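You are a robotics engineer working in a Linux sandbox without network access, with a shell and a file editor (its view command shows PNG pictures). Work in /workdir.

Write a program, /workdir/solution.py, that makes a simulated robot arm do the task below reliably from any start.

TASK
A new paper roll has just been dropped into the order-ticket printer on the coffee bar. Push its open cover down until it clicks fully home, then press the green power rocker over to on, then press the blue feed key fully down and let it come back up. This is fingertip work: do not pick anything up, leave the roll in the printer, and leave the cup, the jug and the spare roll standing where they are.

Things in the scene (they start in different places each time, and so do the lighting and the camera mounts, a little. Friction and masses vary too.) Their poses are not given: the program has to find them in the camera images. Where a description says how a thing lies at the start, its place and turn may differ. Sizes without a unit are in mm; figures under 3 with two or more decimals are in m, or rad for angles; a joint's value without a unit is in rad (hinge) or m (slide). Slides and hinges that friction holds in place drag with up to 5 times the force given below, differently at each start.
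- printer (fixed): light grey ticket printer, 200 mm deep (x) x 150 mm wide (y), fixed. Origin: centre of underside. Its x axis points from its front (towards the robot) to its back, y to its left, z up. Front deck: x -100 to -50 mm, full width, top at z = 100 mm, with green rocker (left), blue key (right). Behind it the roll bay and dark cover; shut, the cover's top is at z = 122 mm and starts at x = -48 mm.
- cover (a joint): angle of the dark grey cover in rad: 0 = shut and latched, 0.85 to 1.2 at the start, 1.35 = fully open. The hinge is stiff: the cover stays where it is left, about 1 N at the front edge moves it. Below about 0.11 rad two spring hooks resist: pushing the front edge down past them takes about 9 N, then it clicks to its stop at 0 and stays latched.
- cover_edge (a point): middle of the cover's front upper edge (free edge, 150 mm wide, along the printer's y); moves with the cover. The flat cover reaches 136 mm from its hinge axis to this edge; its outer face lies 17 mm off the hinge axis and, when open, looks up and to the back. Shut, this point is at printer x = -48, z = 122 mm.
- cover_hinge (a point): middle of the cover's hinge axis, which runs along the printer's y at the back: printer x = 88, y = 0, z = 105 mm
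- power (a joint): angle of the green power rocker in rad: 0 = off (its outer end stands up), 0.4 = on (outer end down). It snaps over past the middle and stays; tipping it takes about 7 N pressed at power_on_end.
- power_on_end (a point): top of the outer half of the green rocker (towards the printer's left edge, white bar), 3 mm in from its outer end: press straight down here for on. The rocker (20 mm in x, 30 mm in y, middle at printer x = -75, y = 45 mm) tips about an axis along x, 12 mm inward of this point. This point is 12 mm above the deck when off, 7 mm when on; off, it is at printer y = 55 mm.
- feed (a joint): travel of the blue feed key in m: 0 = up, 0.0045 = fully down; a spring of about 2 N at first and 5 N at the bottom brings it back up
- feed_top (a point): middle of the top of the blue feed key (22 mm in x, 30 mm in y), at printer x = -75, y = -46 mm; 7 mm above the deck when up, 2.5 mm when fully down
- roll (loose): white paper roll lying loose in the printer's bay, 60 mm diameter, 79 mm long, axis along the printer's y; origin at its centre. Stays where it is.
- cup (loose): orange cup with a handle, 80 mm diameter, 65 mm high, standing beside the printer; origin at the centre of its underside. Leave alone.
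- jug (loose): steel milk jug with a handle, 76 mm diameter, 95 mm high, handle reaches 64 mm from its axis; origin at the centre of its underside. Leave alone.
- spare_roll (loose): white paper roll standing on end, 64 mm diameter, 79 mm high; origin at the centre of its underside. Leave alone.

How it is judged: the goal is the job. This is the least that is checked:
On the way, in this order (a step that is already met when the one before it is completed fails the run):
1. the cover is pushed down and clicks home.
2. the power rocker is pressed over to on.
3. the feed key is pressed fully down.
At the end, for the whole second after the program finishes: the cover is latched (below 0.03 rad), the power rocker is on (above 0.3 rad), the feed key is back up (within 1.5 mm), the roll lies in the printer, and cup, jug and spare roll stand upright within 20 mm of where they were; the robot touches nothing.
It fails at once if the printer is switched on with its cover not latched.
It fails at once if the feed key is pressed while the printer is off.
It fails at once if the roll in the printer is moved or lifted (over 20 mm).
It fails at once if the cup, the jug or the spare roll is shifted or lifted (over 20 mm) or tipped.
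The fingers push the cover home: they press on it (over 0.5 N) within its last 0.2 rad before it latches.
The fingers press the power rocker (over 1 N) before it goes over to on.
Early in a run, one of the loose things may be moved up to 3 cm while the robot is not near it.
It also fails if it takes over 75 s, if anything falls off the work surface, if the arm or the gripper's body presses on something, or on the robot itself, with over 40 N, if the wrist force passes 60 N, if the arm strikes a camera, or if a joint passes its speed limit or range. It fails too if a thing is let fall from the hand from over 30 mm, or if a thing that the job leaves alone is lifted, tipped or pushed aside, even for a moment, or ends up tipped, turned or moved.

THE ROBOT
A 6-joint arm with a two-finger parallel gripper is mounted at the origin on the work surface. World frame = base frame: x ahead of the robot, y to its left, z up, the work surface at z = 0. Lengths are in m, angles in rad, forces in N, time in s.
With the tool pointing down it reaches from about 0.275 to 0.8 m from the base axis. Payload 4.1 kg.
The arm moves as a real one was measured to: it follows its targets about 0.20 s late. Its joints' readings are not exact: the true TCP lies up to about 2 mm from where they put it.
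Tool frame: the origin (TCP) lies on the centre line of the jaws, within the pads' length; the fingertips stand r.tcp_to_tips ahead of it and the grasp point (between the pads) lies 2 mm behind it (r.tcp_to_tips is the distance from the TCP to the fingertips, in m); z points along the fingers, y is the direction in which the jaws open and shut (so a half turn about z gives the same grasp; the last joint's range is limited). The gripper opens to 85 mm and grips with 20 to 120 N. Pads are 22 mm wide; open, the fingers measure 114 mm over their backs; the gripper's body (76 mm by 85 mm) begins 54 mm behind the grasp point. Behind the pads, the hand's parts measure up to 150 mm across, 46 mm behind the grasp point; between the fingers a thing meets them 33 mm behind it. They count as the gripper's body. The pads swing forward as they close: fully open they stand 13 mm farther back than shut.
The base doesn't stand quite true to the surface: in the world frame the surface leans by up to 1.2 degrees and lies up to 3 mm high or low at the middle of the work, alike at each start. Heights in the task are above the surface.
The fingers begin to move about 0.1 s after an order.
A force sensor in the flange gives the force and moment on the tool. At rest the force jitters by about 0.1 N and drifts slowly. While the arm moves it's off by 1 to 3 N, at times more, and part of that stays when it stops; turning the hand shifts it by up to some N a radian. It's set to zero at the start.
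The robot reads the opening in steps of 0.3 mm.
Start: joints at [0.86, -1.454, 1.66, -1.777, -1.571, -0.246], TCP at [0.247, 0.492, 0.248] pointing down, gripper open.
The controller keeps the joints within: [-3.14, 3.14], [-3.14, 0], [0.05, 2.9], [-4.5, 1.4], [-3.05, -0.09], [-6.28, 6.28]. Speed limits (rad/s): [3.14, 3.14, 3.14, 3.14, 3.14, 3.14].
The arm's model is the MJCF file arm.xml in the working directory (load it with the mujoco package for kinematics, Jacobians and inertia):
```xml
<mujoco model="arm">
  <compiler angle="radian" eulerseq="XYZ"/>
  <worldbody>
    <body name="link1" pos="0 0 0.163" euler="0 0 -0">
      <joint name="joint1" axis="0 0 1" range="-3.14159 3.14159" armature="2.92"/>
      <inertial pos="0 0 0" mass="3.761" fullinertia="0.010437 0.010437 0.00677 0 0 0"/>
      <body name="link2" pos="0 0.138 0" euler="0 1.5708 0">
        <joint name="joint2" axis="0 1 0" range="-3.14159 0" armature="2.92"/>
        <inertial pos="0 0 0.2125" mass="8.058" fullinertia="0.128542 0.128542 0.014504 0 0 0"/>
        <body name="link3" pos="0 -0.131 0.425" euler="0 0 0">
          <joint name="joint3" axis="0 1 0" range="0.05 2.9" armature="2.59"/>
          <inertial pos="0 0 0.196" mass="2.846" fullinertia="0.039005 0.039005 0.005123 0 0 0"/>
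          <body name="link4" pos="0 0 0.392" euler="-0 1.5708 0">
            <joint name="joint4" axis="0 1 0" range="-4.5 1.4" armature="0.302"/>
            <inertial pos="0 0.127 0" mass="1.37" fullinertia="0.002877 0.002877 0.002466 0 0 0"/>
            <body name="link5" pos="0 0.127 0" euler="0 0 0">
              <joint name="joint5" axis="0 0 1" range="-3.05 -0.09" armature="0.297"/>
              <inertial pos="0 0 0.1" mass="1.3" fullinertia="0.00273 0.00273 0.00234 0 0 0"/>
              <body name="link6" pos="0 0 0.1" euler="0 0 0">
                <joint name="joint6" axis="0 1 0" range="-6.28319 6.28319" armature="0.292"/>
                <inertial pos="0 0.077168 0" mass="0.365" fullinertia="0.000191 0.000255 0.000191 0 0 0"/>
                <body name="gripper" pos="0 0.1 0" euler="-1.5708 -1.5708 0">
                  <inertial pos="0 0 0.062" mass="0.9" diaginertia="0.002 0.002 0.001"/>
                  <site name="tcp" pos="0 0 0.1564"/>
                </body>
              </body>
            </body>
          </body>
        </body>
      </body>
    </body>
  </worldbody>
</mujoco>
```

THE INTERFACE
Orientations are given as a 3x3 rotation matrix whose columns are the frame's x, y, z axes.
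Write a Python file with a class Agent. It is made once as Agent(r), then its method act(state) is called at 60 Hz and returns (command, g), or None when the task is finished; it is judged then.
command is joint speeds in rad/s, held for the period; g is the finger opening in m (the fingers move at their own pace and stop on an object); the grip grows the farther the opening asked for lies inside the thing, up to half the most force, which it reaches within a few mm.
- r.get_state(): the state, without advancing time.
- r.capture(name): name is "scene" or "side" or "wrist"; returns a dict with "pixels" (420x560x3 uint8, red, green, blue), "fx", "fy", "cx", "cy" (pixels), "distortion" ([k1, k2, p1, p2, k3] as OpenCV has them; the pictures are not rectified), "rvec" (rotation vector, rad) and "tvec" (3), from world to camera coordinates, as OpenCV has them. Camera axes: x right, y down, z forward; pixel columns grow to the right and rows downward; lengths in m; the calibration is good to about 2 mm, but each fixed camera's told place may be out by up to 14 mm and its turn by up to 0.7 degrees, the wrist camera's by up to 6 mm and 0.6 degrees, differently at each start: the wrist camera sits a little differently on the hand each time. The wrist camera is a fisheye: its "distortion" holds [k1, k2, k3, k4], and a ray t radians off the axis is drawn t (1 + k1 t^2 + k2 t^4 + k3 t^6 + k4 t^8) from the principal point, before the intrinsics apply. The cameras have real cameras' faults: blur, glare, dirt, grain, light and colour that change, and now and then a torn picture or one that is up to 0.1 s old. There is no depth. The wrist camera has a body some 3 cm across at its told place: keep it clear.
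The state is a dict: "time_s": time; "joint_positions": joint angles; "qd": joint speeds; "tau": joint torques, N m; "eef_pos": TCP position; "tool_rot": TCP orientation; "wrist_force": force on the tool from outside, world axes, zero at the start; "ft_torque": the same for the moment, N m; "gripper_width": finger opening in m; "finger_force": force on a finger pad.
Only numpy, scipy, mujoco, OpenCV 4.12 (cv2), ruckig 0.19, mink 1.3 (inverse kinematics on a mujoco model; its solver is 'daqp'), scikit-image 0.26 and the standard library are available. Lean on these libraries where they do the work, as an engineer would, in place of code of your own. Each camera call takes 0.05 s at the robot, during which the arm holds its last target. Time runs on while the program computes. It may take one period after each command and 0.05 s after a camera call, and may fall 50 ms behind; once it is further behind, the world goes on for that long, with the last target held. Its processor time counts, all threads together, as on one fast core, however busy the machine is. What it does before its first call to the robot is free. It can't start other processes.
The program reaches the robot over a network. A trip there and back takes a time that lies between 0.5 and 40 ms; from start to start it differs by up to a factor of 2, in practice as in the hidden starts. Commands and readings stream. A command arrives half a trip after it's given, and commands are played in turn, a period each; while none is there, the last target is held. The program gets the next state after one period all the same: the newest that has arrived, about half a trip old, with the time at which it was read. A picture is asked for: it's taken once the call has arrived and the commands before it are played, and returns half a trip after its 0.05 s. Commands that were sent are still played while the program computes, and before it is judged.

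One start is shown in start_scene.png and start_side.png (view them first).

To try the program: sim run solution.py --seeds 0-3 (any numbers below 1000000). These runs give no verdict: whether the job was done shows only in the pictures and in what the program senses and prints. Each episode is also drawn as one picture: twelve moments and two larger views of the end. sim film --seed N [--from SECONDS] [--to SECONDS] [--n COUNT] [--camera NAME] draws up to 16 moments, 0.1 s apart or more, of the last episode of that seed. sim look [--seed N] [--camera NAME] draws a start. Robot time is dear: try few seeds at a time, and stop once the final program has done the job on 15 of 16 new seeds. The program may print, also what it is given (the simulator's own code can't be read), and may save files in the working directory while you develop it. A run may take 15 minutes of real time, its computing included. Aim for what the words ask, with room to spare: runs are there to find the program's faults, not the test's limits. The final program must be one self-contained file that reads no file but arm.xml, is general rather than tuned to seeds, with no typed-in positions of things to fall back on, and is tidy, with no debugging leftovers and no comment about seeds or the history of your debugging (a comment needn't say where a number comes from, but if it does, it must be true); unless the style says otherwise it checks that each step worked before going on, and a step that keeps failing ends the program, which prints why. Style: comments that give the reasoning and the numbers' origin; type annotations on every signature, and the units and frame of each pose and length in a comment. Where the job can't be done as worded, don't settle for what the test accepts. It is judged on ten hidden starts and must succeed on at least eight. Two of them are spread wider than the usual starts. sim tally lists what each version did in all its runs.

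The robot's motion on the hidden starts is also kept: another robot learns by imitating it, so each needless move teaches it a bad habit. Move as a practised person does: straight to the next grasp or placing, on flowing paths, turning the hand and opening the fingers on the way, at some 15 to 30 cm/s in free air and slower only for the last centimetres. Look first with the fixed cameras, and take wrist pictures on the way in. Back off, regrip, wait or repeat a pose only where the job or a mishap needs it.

View /workdir/start_scene.png

View /workdir/start_side.png

```bash
cd /workdir; ls -la; sim --help; sim run --help; sim look --help; nproc; python -V
```

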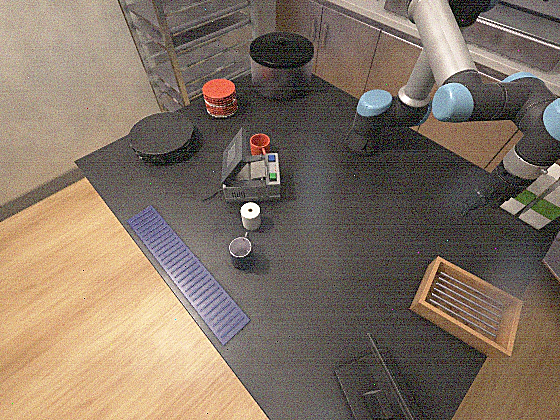

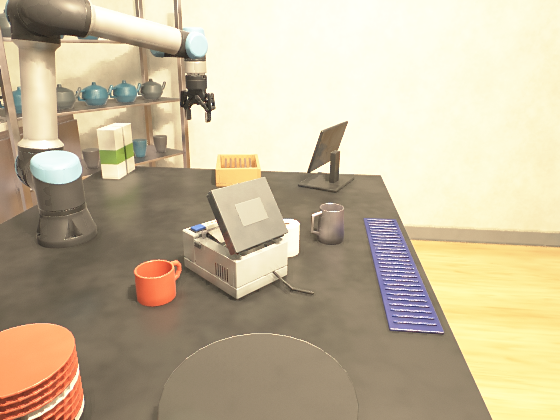

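```text
total 868
drwxr-xr-x  3 agent agent   4096 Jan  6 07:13 .
drwxr-xr-x 23 root  root    4096 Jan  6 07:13 ..
-rw-r--r--  1 agent agent   1908 Jan  1  1970 arm.xml
drwxr-xr-x  2 agent agent   4096 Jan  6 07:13 pics
-rw-r--r--  1 agent agent 597823 Jan  1  1970 start_scene.png
-rw-r--r--  1 agent agent 271285 Jan  1  1970 start_side.png
usage: sim [-h] {run,look,film,tally} ...

positional arguments:
  {run,look,film,tally}

options:
  -h, --help            show this help message and exit
usage: sim run [-h] [--seeds SEEDS] [--film] program

positional arguments:
  program

options:
  -h, --help     show this help message and exit
  --seeds SEEDS
  --film
usage: sim look [-h] [--seed SEED] [--camera CAMERA]

options:
  -h, --help       show this help message and exit
  --seed SEED
  --camera CAMERA
4
Python 3.13.15
```

```bash
cd /workdir; mkdir -p dev data; cat > dev/grab.py <<'E'
import numpy as np, pickle, time, os
class Agent:
    def __init__(s, r): s.r=r
    def act(s, st):
        d={n:s.r.capture(n) for n in ('scene','side','wrist')}
        d['scene2']=s.r.capture('scene')
        d['st']=st
        print(st, s.r.tcp_to_tips, [a for a in dir(s.r) if a[0]!='_'])
        for n in ('scene','side','wrist'): print(n,{k:v for k,v in d[n].items() if k!='pixels'})
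        pickle.dump(d,open('data/g_%d.pkl'%(time.time()*1000),'wb'))
        return None
E
sim run dev/grab.py --seeds 0-1; ls data pics; sim look --seed 2; sim tally
```

```text
seed 0: ran (1.52 s)
  peaks (forces smoothed over 0.04 s; joint_speed as a share of its limit): {'wrist_N': 0.02, 'joint_speed': 0.0}
  printed:
    {'time_s': 0.0, 'joint_positions': array([ 0.859884, -1.453512,  1.660044, -1.777296, -1.5708  , -0.246156]), 'qd': array([ 0.00066779, -0.00063782, -0.00144038, -0.00053451, -0.00157704,
           -0.00024216]), 'tau': array([-9.25392276e-02, -2.82053056e+01, -2.26286499e+01, -2.50832531e+00,
           -1.70930336e-02,  2.66805867e-03]), 'eef_pos': array([0.24651213, 0.491625  , 0.24829085]), 'tool_rot': array([[ 4.48204987e-01,  8.93930808e-01, -1.83106208e-05],
           [ 8.93930807e-01, -4.48204988e-01, -2.68930339e-05],
           [-3.22474230e-05, -4.31483609e-06, -9.99999999e-01]]), 'wrist_force': array([0., 0., 0.]), 'ft_torque': array([-3.82165128e-05, -5.37718544e-04,  3.25271539e-04]), 'finger_force': 0.0, 'gripper_width': 0.08524999999999999} 0.017 ['PlanningError', 'capture', 'get_state', 'tcp_to_tips']
    scene {'fx': 288.98333333333335, 'fy': 288.98333333333335, 'cx': 279.5, 'cy': 209.5, 'distortion': array([-0.0033,  0.0014,  0.    ,  0.    ,  0.    ]), 'rvec': array([ 1.02577788,  2.60268938, -0.78736028]), 'tvec': array([ 0.36144208, -0.26169432,  1.26614625])}
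    side {'fx': 428.39124999999996, 'fy': 428.39124999999996, 'cx': 276.79625000000004, 'cy': 189.97875, 'distortion': array([0., 0., 0., 0., 0.]), 'rvec': array([ 1.87303843,  0.09292033, -0.09446411]), 'tvec': array([-0.56766592,  0.15247654,  1.20427374])}
    wrist {'fx': 366.8875, 'fy': 366.625, 'cx': 279.5, 'cy': 209.5, 'distortion': array([-0.012,  0.   ,  0.   ,  0.   ]), 'rvec': array([-2.74602703,  0.64946318,  0.1061351 ]), 'tvec': array([-0.00417987,  0.4781665 ,  0.55706219])}
seed 1: ran (1.51 s)
  peaks (forces smoothed over 0.04 s; joint_speed as a share of its limit): {'wrist_N': 0.02, 'joint_speed': 0.0}
  printed:
    {'time_s': 0.0, 'joint_positions': array([ 0.859908, -1.453488,  1.660008, -1.77732 , -1.570788, -0.246084]), 'qd': array([-3.57460787e-04,  8.49131117e-05, -1.22170635e-03,  2.08318350e-05,
            1.27592155e-03,  1.05147763e-03]), 'tau': array([-9.10899991e-02, -2.82140690e+01, -2.26253423e+01, -2.50733283e+00,
           -9.70808777e-03,  6.21827209e-03]), 'eef_pos': array([0.24651126, 0.49164832, 0.24829786]), 'tool_rot': array([[ 4.48247896e-01,  8.93909293e-01, -3.91310702e-06],
           [ 8.93909293e-01, -4.48247896e-01,  8.21678419e-06],
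           [ 5.59101776e-06, -7.18111895e-06, -1.00000000e+00]]), 'wrist_force': array([0., 0., 0.]), 'ft_torque': array([0.00623246, 0.00415474, 0.00234846]), 'finger_force': 0.0, 'gripper_width': 0.08524999999999999} 0.017 ['PlanningError', 'capture', 'get_state', 'tcp_to_tips']
    scene {'fx': 288.98333333333335, 'fy': 288.98333333333335, 'cx': 279.5, 'cy': 209.5, 'distortion': array([-0.0033,  0.0014,  0.    ,  0.    ,  0.    ]), 'rvec': array([ 0.96461284,  2.67358756, -0.7961366 ]), 'tvec': array([ 0.4185759 , -0.27907131,  1.23852623])}
    side {'fx': 428.39124999999996, 'fy': 428.39124999999996, 'cx': 276.79625000000004, 'cy': 189.97875, 'distortion': array([0., 0., 0., 0., 0.]), 'rvec': array([ 1.86050427,  0.12276379, -0.10543988]), 'tvec': array([-0.55841205,  0.15206183,  1.21987823])}
    wrist {'fx': 366.8875, 'fy': 366.625, 'cx': 279.5, 'cy': 209.5, 'distortion': array([-0.012,  0.   ,  0.   ,  0.   ]), 'rvec': array([-2.74602703,  0.64946318,  0.1061351 ]), 'tvec': array([-0.0041816 ,  0.47816643,  0.55706173])}
2 run
data:
g_1799219630010.pkl
g_1799219630052.pkl

pics:
picture: /workdir/pics/look_1.png
version 1, dev/grab.py: 2 runs, on seeds 0-1; peak wrist force 0 N, highest fall 0 mm, largest shift of a thing to be left alone 0 mm
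The program as it stands hasn't run.
```

```bash
cd /workdir; for s in 3 4 5 6 7 8; do sim look --seed $s; done; python -c "
import cv2,glob
for f in sorted(glob.glob('pics/*')): print(f,cv2.imread(f).shape)"
```

View /workdir/pics/look_1.png

```text
picture: /workdir/pics/look_2.png
picture: /workdir/pics/look_3.png
picture: /workdir/pics/look_4.png
picture: /workdir/pics/look_5.png
picture: /workdir/pics/look_6.png
picture: /workdir/pics/look_7.png
pics/look_1.png (420, 560, 3)
pics/look_2.png (420, 560, 3)
pics/look_3.png (420, 560, 3)
pics/look_4.png (420, 560, 3)
pics/look_5.png (420, 560, 3)
pics/look_6.png (420, 560, 3)
pics/look_7.png (420, 560, 3)
```

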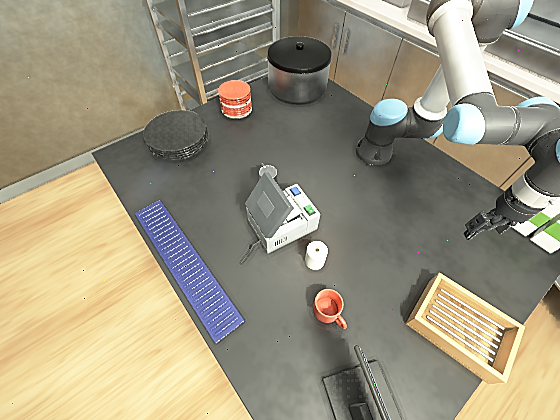

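```bash
cd /workdir; python -c "
import cv2,glob,numpy as np,pickle
I=[cv2.imread('pics/look_%d.png'%i) for i in range(2,8)]
cv2.imwrite('data/m.png',np.vstack([np.hstack(I[:3]),np.hstack(I[3:])]))
R=[]
for f in sorted(glob.glob('data/g_*')):
  d=pickle.load(open(f,'rb')); R.append(np.hstack([d[n]['pixels'][...,::-1] for n in ('scene','side','wrist')]))
  for n in ('scene','side','wrist'):
    Rm=cv2.Rodrigues(d[n]['rvec'])[0]; p=-Rm.T@d[n]['tvec']; print(n,p)
  st=d['st']; print(st['tool_rot'].T@(p-st['eef_pos']), st['tool_rot'].T@Rm.T)
cv2.imwrite('data/m2.png',np.vstack(R))
"
```

View /workdir/data/m.png

View /workdir/data/m2.png

```text
scene [0.90012784 0.43618941 0.88687229]
side [ 0.71369577 -1.03530082  0.49177257]
wrist [0.28640476 0.56291803 0.37426461]
[ 0.08159153  0.00371377 -0.12596632] [[ 4.18018465e-04 -9.47164785e-01 -3.20747090e-01]
 [ 9.99999728e-01  2.01204487e-04  7.09108683e-04]
 [-6.07107019e-04 -3.20747300e-01  9.47164611e-01]]
scene [0.9125243  0.41303131 0.89384293]
side [ 0.69699815 -1.03193752  0.49504289]
wrist [0.28640331 0.56291899 0.37426502]
[ 0.08160726  0.00370509 -0.12597682] [[ 3.69995643e-04 -9.47176929e-01 -3.20711284e-01]
 [ 9.99999749e-01  1.56659871e-04  6.90998244e-04]
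 [-6.04255006e-04 -3.20711459e-01  9.47176749e-01]]
```

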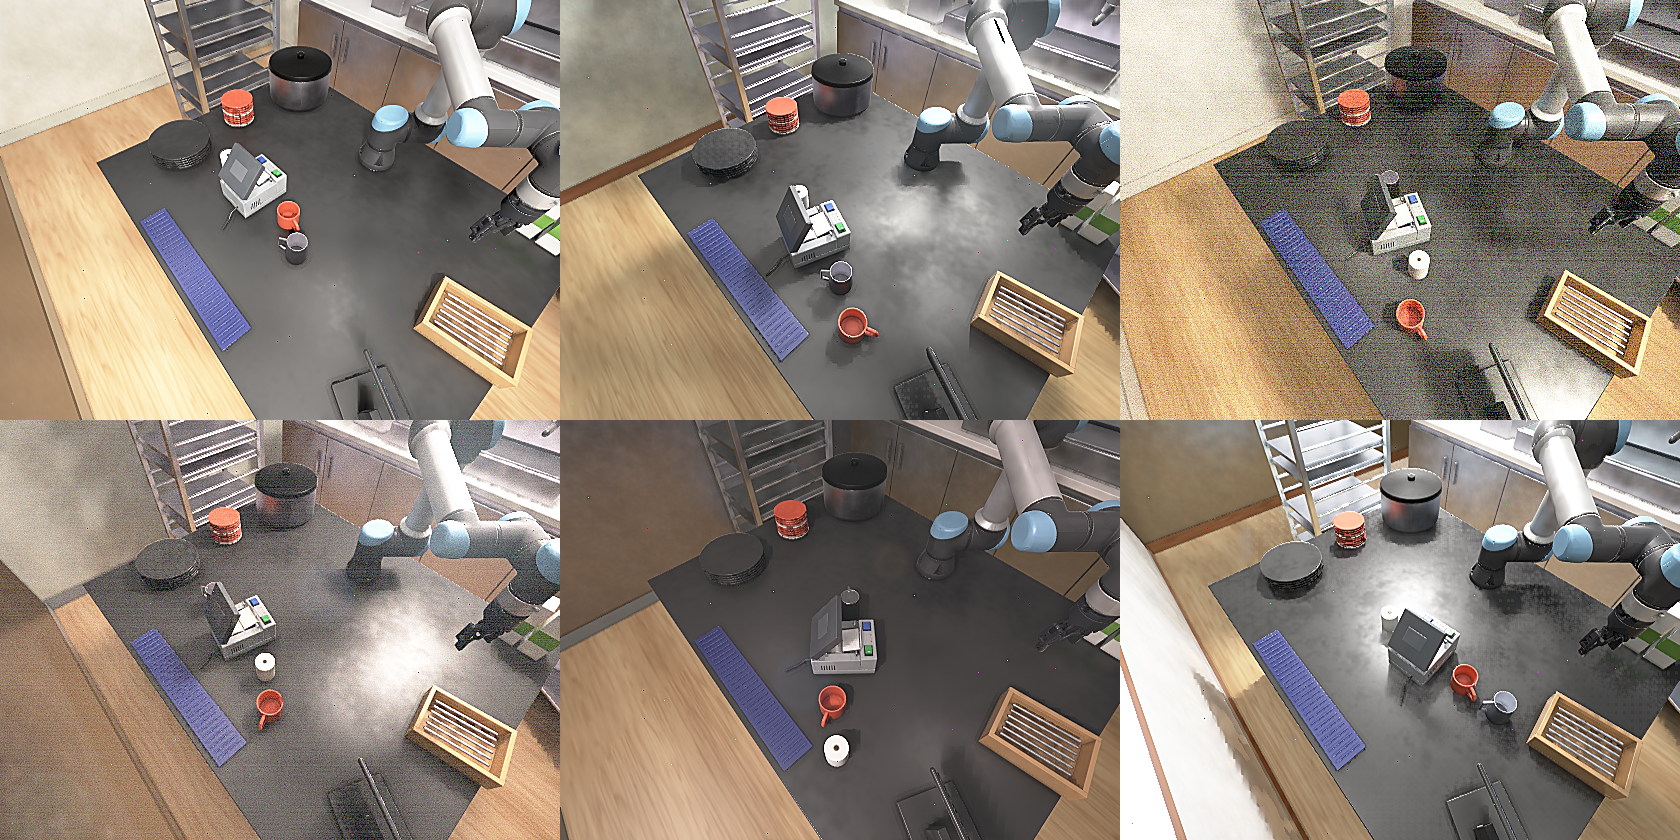

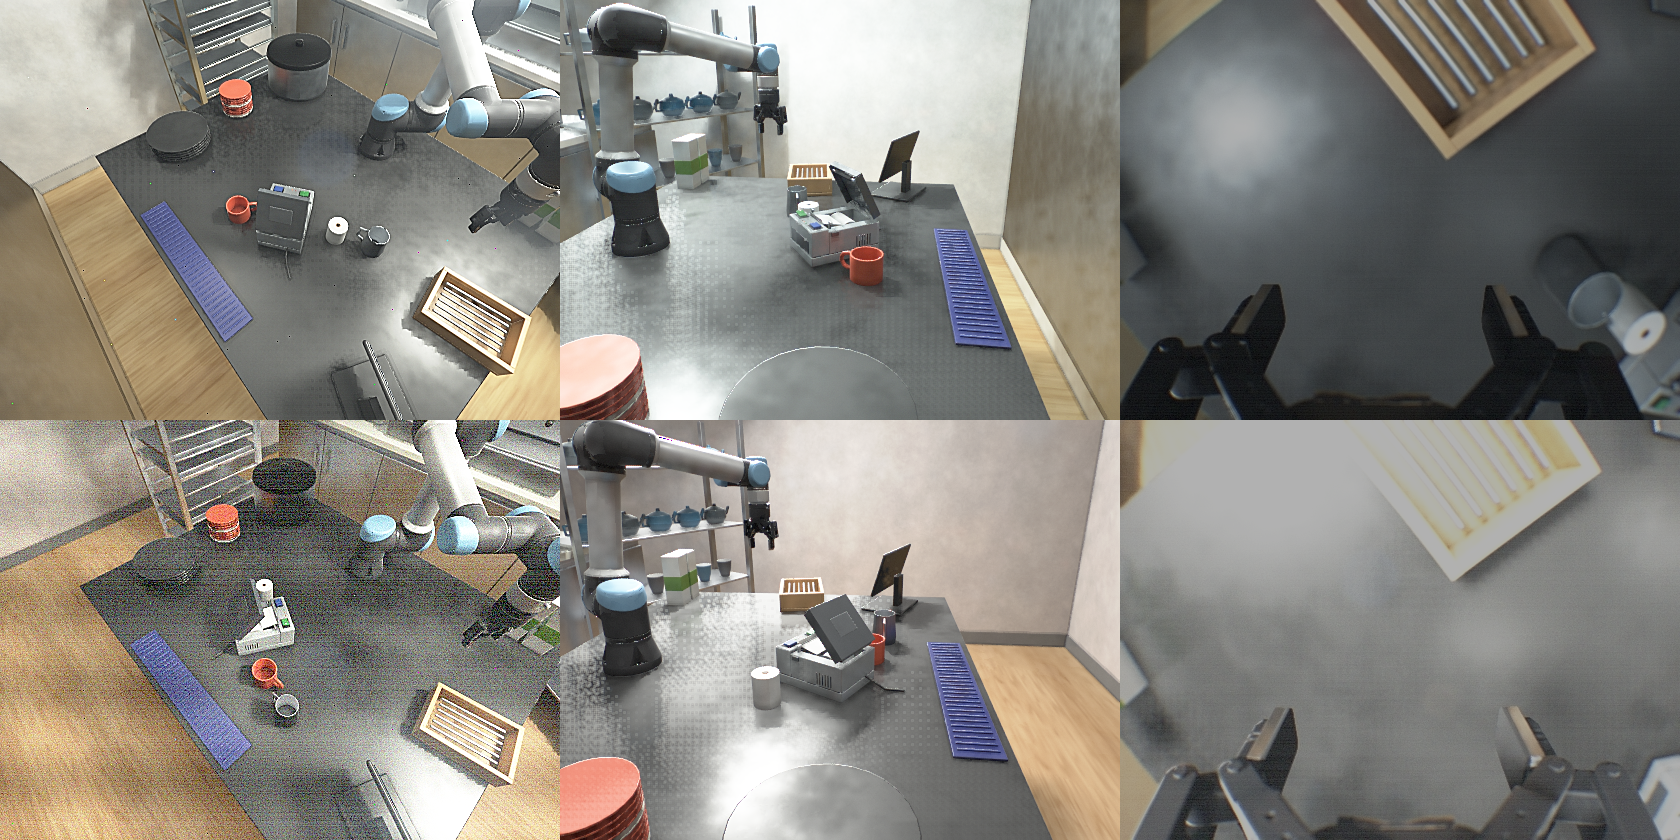

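```bash
cd /workdir; mkdir -p data/look; for s in $(seq 10 39); do for c in scene side; do f=$(sim look --seed $s --camera $c | sed 's/picture: //'); mv $f data/look/${c}_$s.png; done; done; python -c "
import cv2,numpy as np
for c,(x,y) in (('scene',(190,110)),('side',(170,140))):
  I=[cv2.resize(cv2.imread('data/look/%s_%d.png'%(c,s))[y:y+180,x:x+200],None,fx=1.6,fy=1.6,interpolation=cv2.INTER_CUBIC) for s in range(10,40)]
  cv2.imwrite('data/m_%s.png'%c,np.vstack([np.hstack(I[i:i+6]) for i in range(0,30,6)]))
"; sim tally
```

View /workdir/data/m_scene.png

View /workdir/data/m_side.png

```text
version 1, dev/grab.py: 2 runs, on seeds 0-1; peak wrist force 0 N, highest fall 0 mm, largest shift of a thing to be left alone 0 mm
The program as it stands hasn't run.
```

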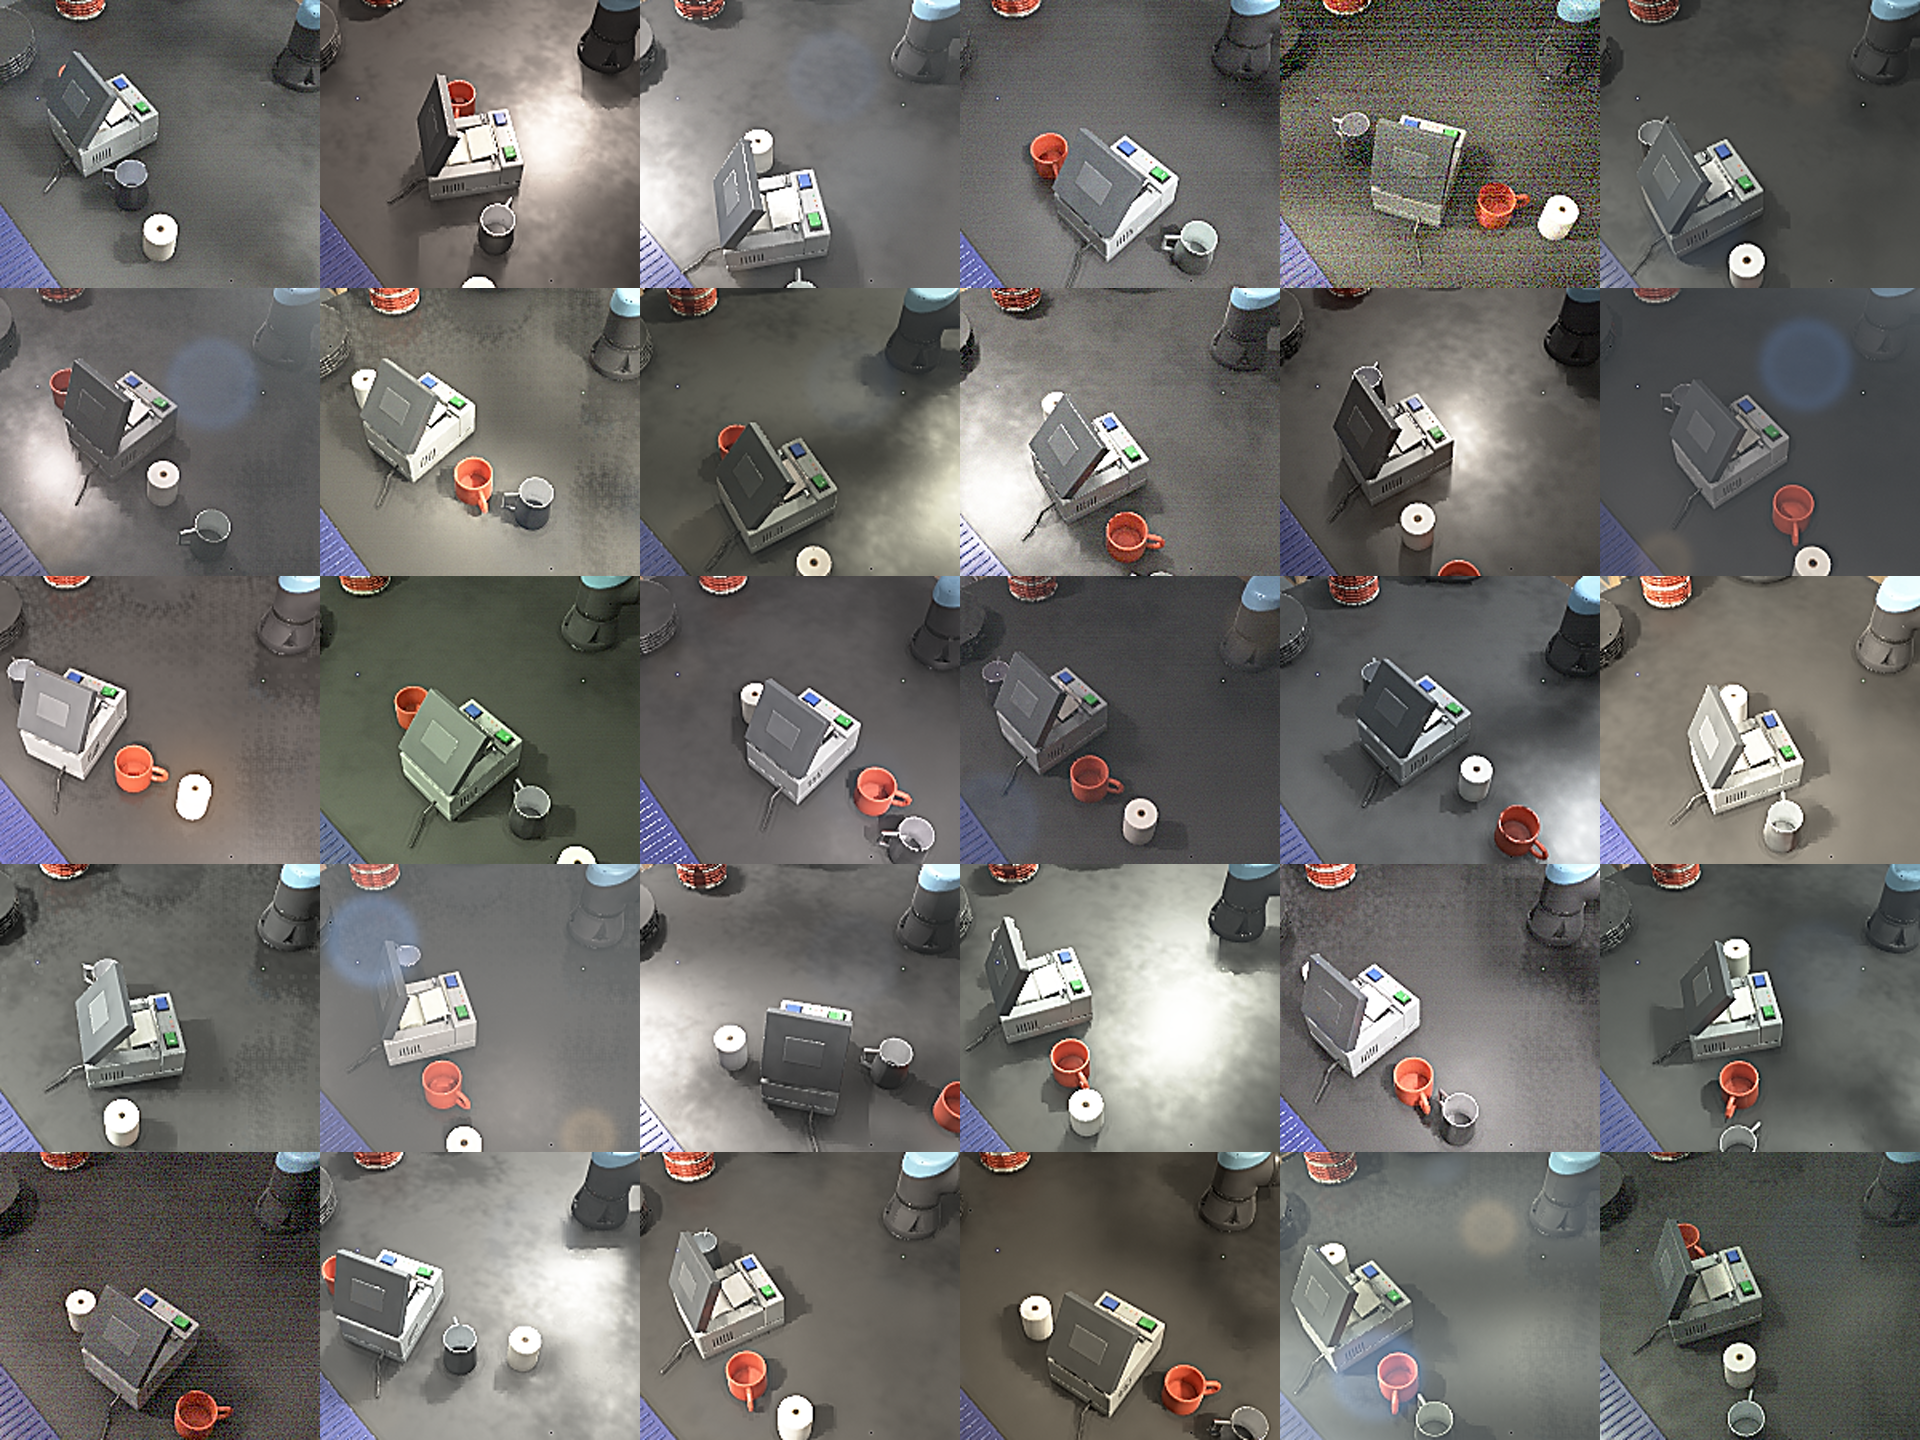

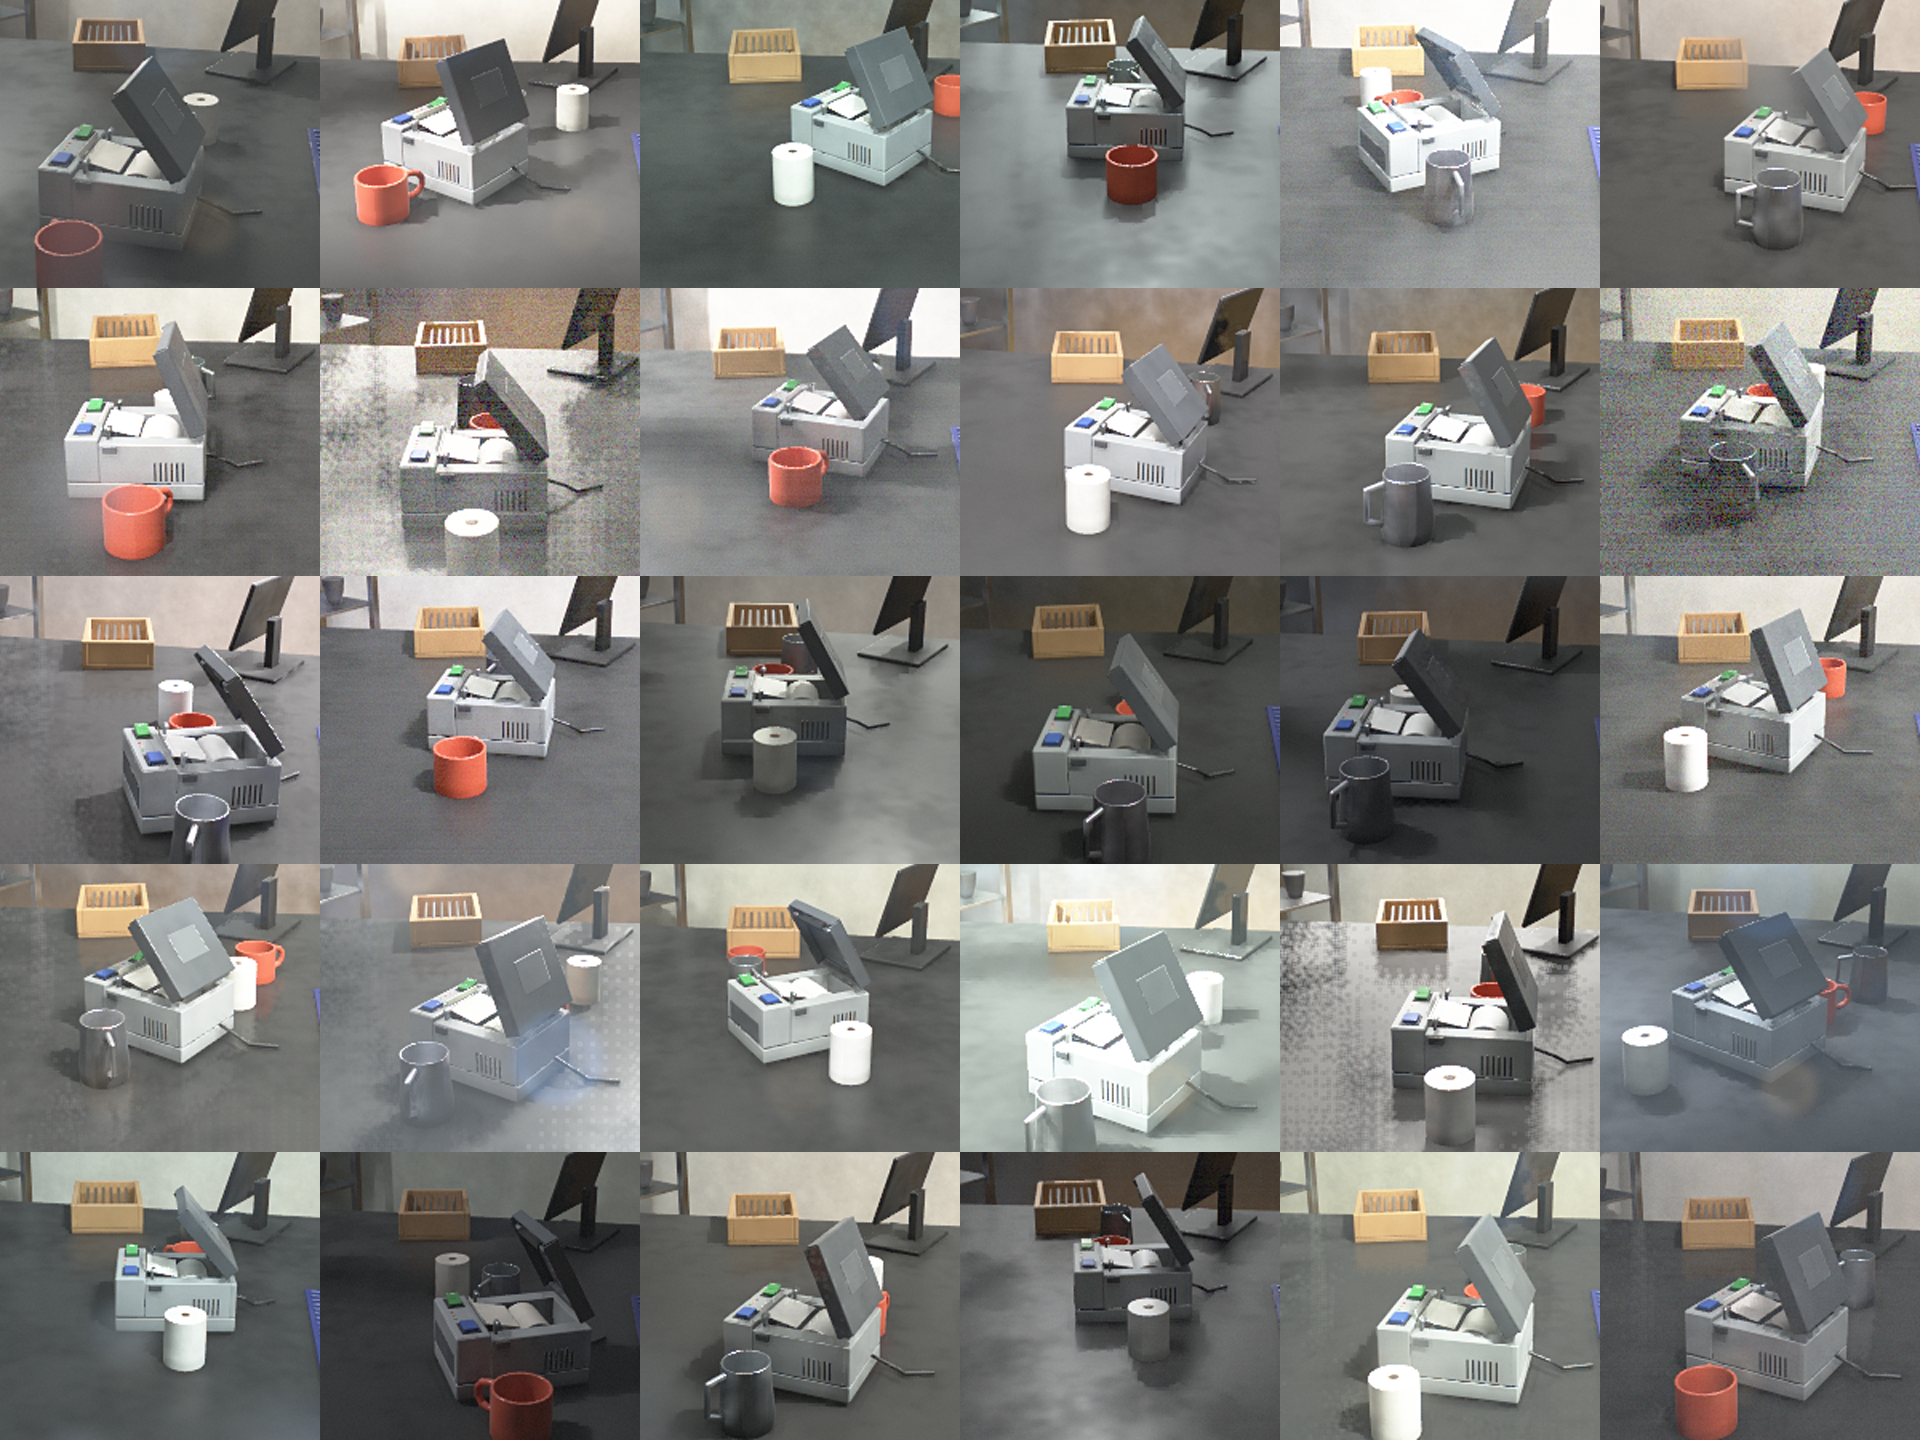

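```bash
cd /workdir; cat > dev/coarse.py <<'E'
import cv2,numpy as np,pickle,glob
d=pickle.load(open(sorted(glob.glob('data/g_*'))[0],'rb'))
def tints(px,sig):
    im=cv2.GaussianBlur(px.astype(np.float32),(0,0),sig)
    med=np.median(im[140:340:4,140:420:4].reshape(-1,3),axis=0)
    im*=med.mean()/med
    r,g,b=cv2.split(im)
    return np.maximum(np.minimum(g-r,g-b),0),np.maximum(np.minimum(b-r,1.5*(b-g)),0)
def peaks(t,k=15):
    t=cv2.morphologyEx(t,cv2.MORPH_TOPHAT,np.ones((k,k),np.uint8))
    v,u=np.nonzero((t==cv2.dilate(t,np.ones((11,11),np.uint8)))&(t>5))
    return np.c_[u,v].astype(float),t[v,u]
def plane(c,uv,z):
    K=np.array([[c['fx'],0,c['cx']],[0,c['fy'],c['cy']],[0,0,1]])
    n=cv2.undistortPoints(uv.reshape(-1,1,2),K,c['distortion']).reshape(-1,2)
    R=cv2.Rodrigues(c['rvec'])[0];o=-R.T@c['tvec'];r=np.c_[n,np.ones(len(n))]@R
    return o+r*((z-o[2])/r[:,2])[:,None]
for s in range(10,40):
  out='%d'%s
  for n in('scene','side'):
    px=cv2.imread('data/look/%s_%d.png'%(n,s))[...,::-1]
    for t in tints(px,1.5):
        uv,w=peaks(t);P=plane(d[n],uv,.107)
        ok=(P[:,0]>.2)&(P[:,0]<.85)&(abs(P[:,1])<.5)
        P,w=P[ok],w[ok];i=np.argsort(-w)[:3]
        out+=' | (%.2f %.2f) %-12s'%(*P[i[0],:2],w[i].astype(int)) if len(i) else '| none'
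  print(out)
E
python dev/coarse.py
```

```text
10 | (0.49 -0.07) [66]         | (0.49 -0.15) [114  16  10] | (0.43 -0.06) [41  6  6]   | (0.43 -0.16) [52 18 10]  
11 | (0.50 0.09) [57  7  7]   | (0.45 0.01) [67 13 11]   | (0.46 0.09) [63  5]      | (0.41 -0.00) [82 30 13]  
12 | (0.62 0.18) [77  6]      | (0.58 0.10) [103   8]    | (0.60 0.20) [64]         | (0.55 0.10) [96 23 10]  
13 | (0.51 0.14) [81  6]      | (0.52 0.05) [114  13  10] | (0.45 0.23) [40  6  6]   | (0.46 0.11) [48 18 14]  
14 | (0.49 0.03) [66 16 16]   | (0.54 -0.05) [121  43  25] | (0.42 0.05) [37]         | (0.48 -0.04) [60 38 21]  
15 | (0.61 0.08) [63]         | (0.60 -0.00) [97  7  7]   | (0.54 0.04) [43]         | (0.53 -0.05) [99 25 17]  
16 | (0.48 -0.03) [43]         | (0.48 -0.11) [71  6  5]   | (0.44 0.01) [73  5]      | (0.45 -0.09) [102  40  15]
17 | (0.52 -0.06) [72]         | (0.53 -0.14) [110  20  17] | (0.67 -0.34) [14 13 13]   | (0.49 -0.20) [36 25 24]  
18 | (0.58 0.14) [43]         | (0.56 0.06) [64  8  6]   | (0.51 0.13) [55  6  5]   | (0.49 0.04) [69 33 19]  
19 | (0.54 0.08) [66]         | (0.53 0.00) [104  15  15] | (0.52 0.02) [65]         | (0.50 -0.06) [103  34  14]
20 | (0.54 0.04) [49]         | (0.52 -0.06) [56 10  6]   | (0.52 0.00) [71]         | (0.51 -0.09) [97 32 13]  
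21 | (0.51 0.05) [41]         | (0.51 -0.04) [54]         | (0.46 0.08) [66 16 13]   | (0.45 -0.01) [89 44 25]  
22 | (0.56 -0.10) [74  5]      | (0.60 -0.17) [108  81  16] | (0.54 -0.14) [72  6]      | (0.57 -0.22) [94 30 22]  
23 | (0.52 0.09) [73]         | (0.52 0.00) [111  22  21] | (0.48 0.14) [68]         | (0.48 0.04) [95 31 17]  
24 | (0.46 0.09) [84 10]      | (0.47 0.01) [123   6]    | (0.42 0.13) [38]         | (0.43 0.02) [39 14 14]  
25 | (0.54 -0.05) [54]         | (0.54 -0.13) [80  7  5]   | (0.47 -0.07) [57]         | (0.48 -0.17) [84 22  8]  
26 | (0.49 0.03) [66]         | (0.49 -0.05) [111   8   7] | (0.42 -0.03) [44]         | (0.42 -0.13) [72 17  9]  
27 | (0.54 0.12) [77  7]      | (0.51 0.05) [115  34  29] | (0.47 0.11) [48]         | (0.44 0.02) [67 42 18]  
28 | (0.56 0.10) [58]         | (0.52 0.02) [110  12  11] | (0.48 0.15) [41]         | (0.44 0.05) [84 34 14]  
29 | (0.56 0.01) [62]         | (0.53 -0.06) [88  9  8]   | (0.53 0.00) [44]         | (0.49 -0.09) [75 19 19]  
30 | (0.49 0.09) [58]         | (0.54 0.03) [93  8  7]   | (0.46 0.02) [72]         | (0.51 -0.07) [103  32  12]
31 | (0.56 -0.08) [61]         | (0.53 -0.15) [89 18  7]   | (0.52 -0.08) [19 18]      | (0.49 -0.17) [51 27 16]  
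32 | (0.57 -0.04) [80  6  5]   | (0.58 -0.13) [108  16   8] | (0.53 -0.04) [48]         | (0.52 -0.14) [49 19 18]  
33 | (0.52 0.05) [72]         | (0.48 -0.02) [118  10   9] | (0.48 0.07) [37]         | (0.44 -0.02) [59 21 15]  
34 | (0.54 0.11) [72 11 10]   | (0.55 0.03) [107  17  16] | (0.48 0.11) [69]         | (0.49 0.01) [92 28 14]  
35 | (0.58 -0.09) [59]         | (0.62 -0.17) [79 12  8]   | (0.52 -0.12) [37]         | (0.56 -0.20) [55 12  7]  
36 | (0.57 -0.02) [74]         | (0.56 -0.10) [124  30  30] | (0.51 -0.07) [64]         | (0.49 -0.16) [93 28 15]  
37 | (0.53 0.12) [71]         | (0.55 0.04) [110  51  17] | (0.46 0.15) [18]         | (0.49 0.04) [28 13  8]  
38 | (0.60 -0.03) [59]         | (0.60 -0.11) [94 40 36]   | (0.52 -0.08) [74]         | (0.52 -0.18) [99 32 15]  
39 | (0.53 -0.00) [64]         | (0.50 -0.09) [92 35 10]   | (0.52 -0.05) [56]         | (0.49 -0.14) [82 23 15]
```

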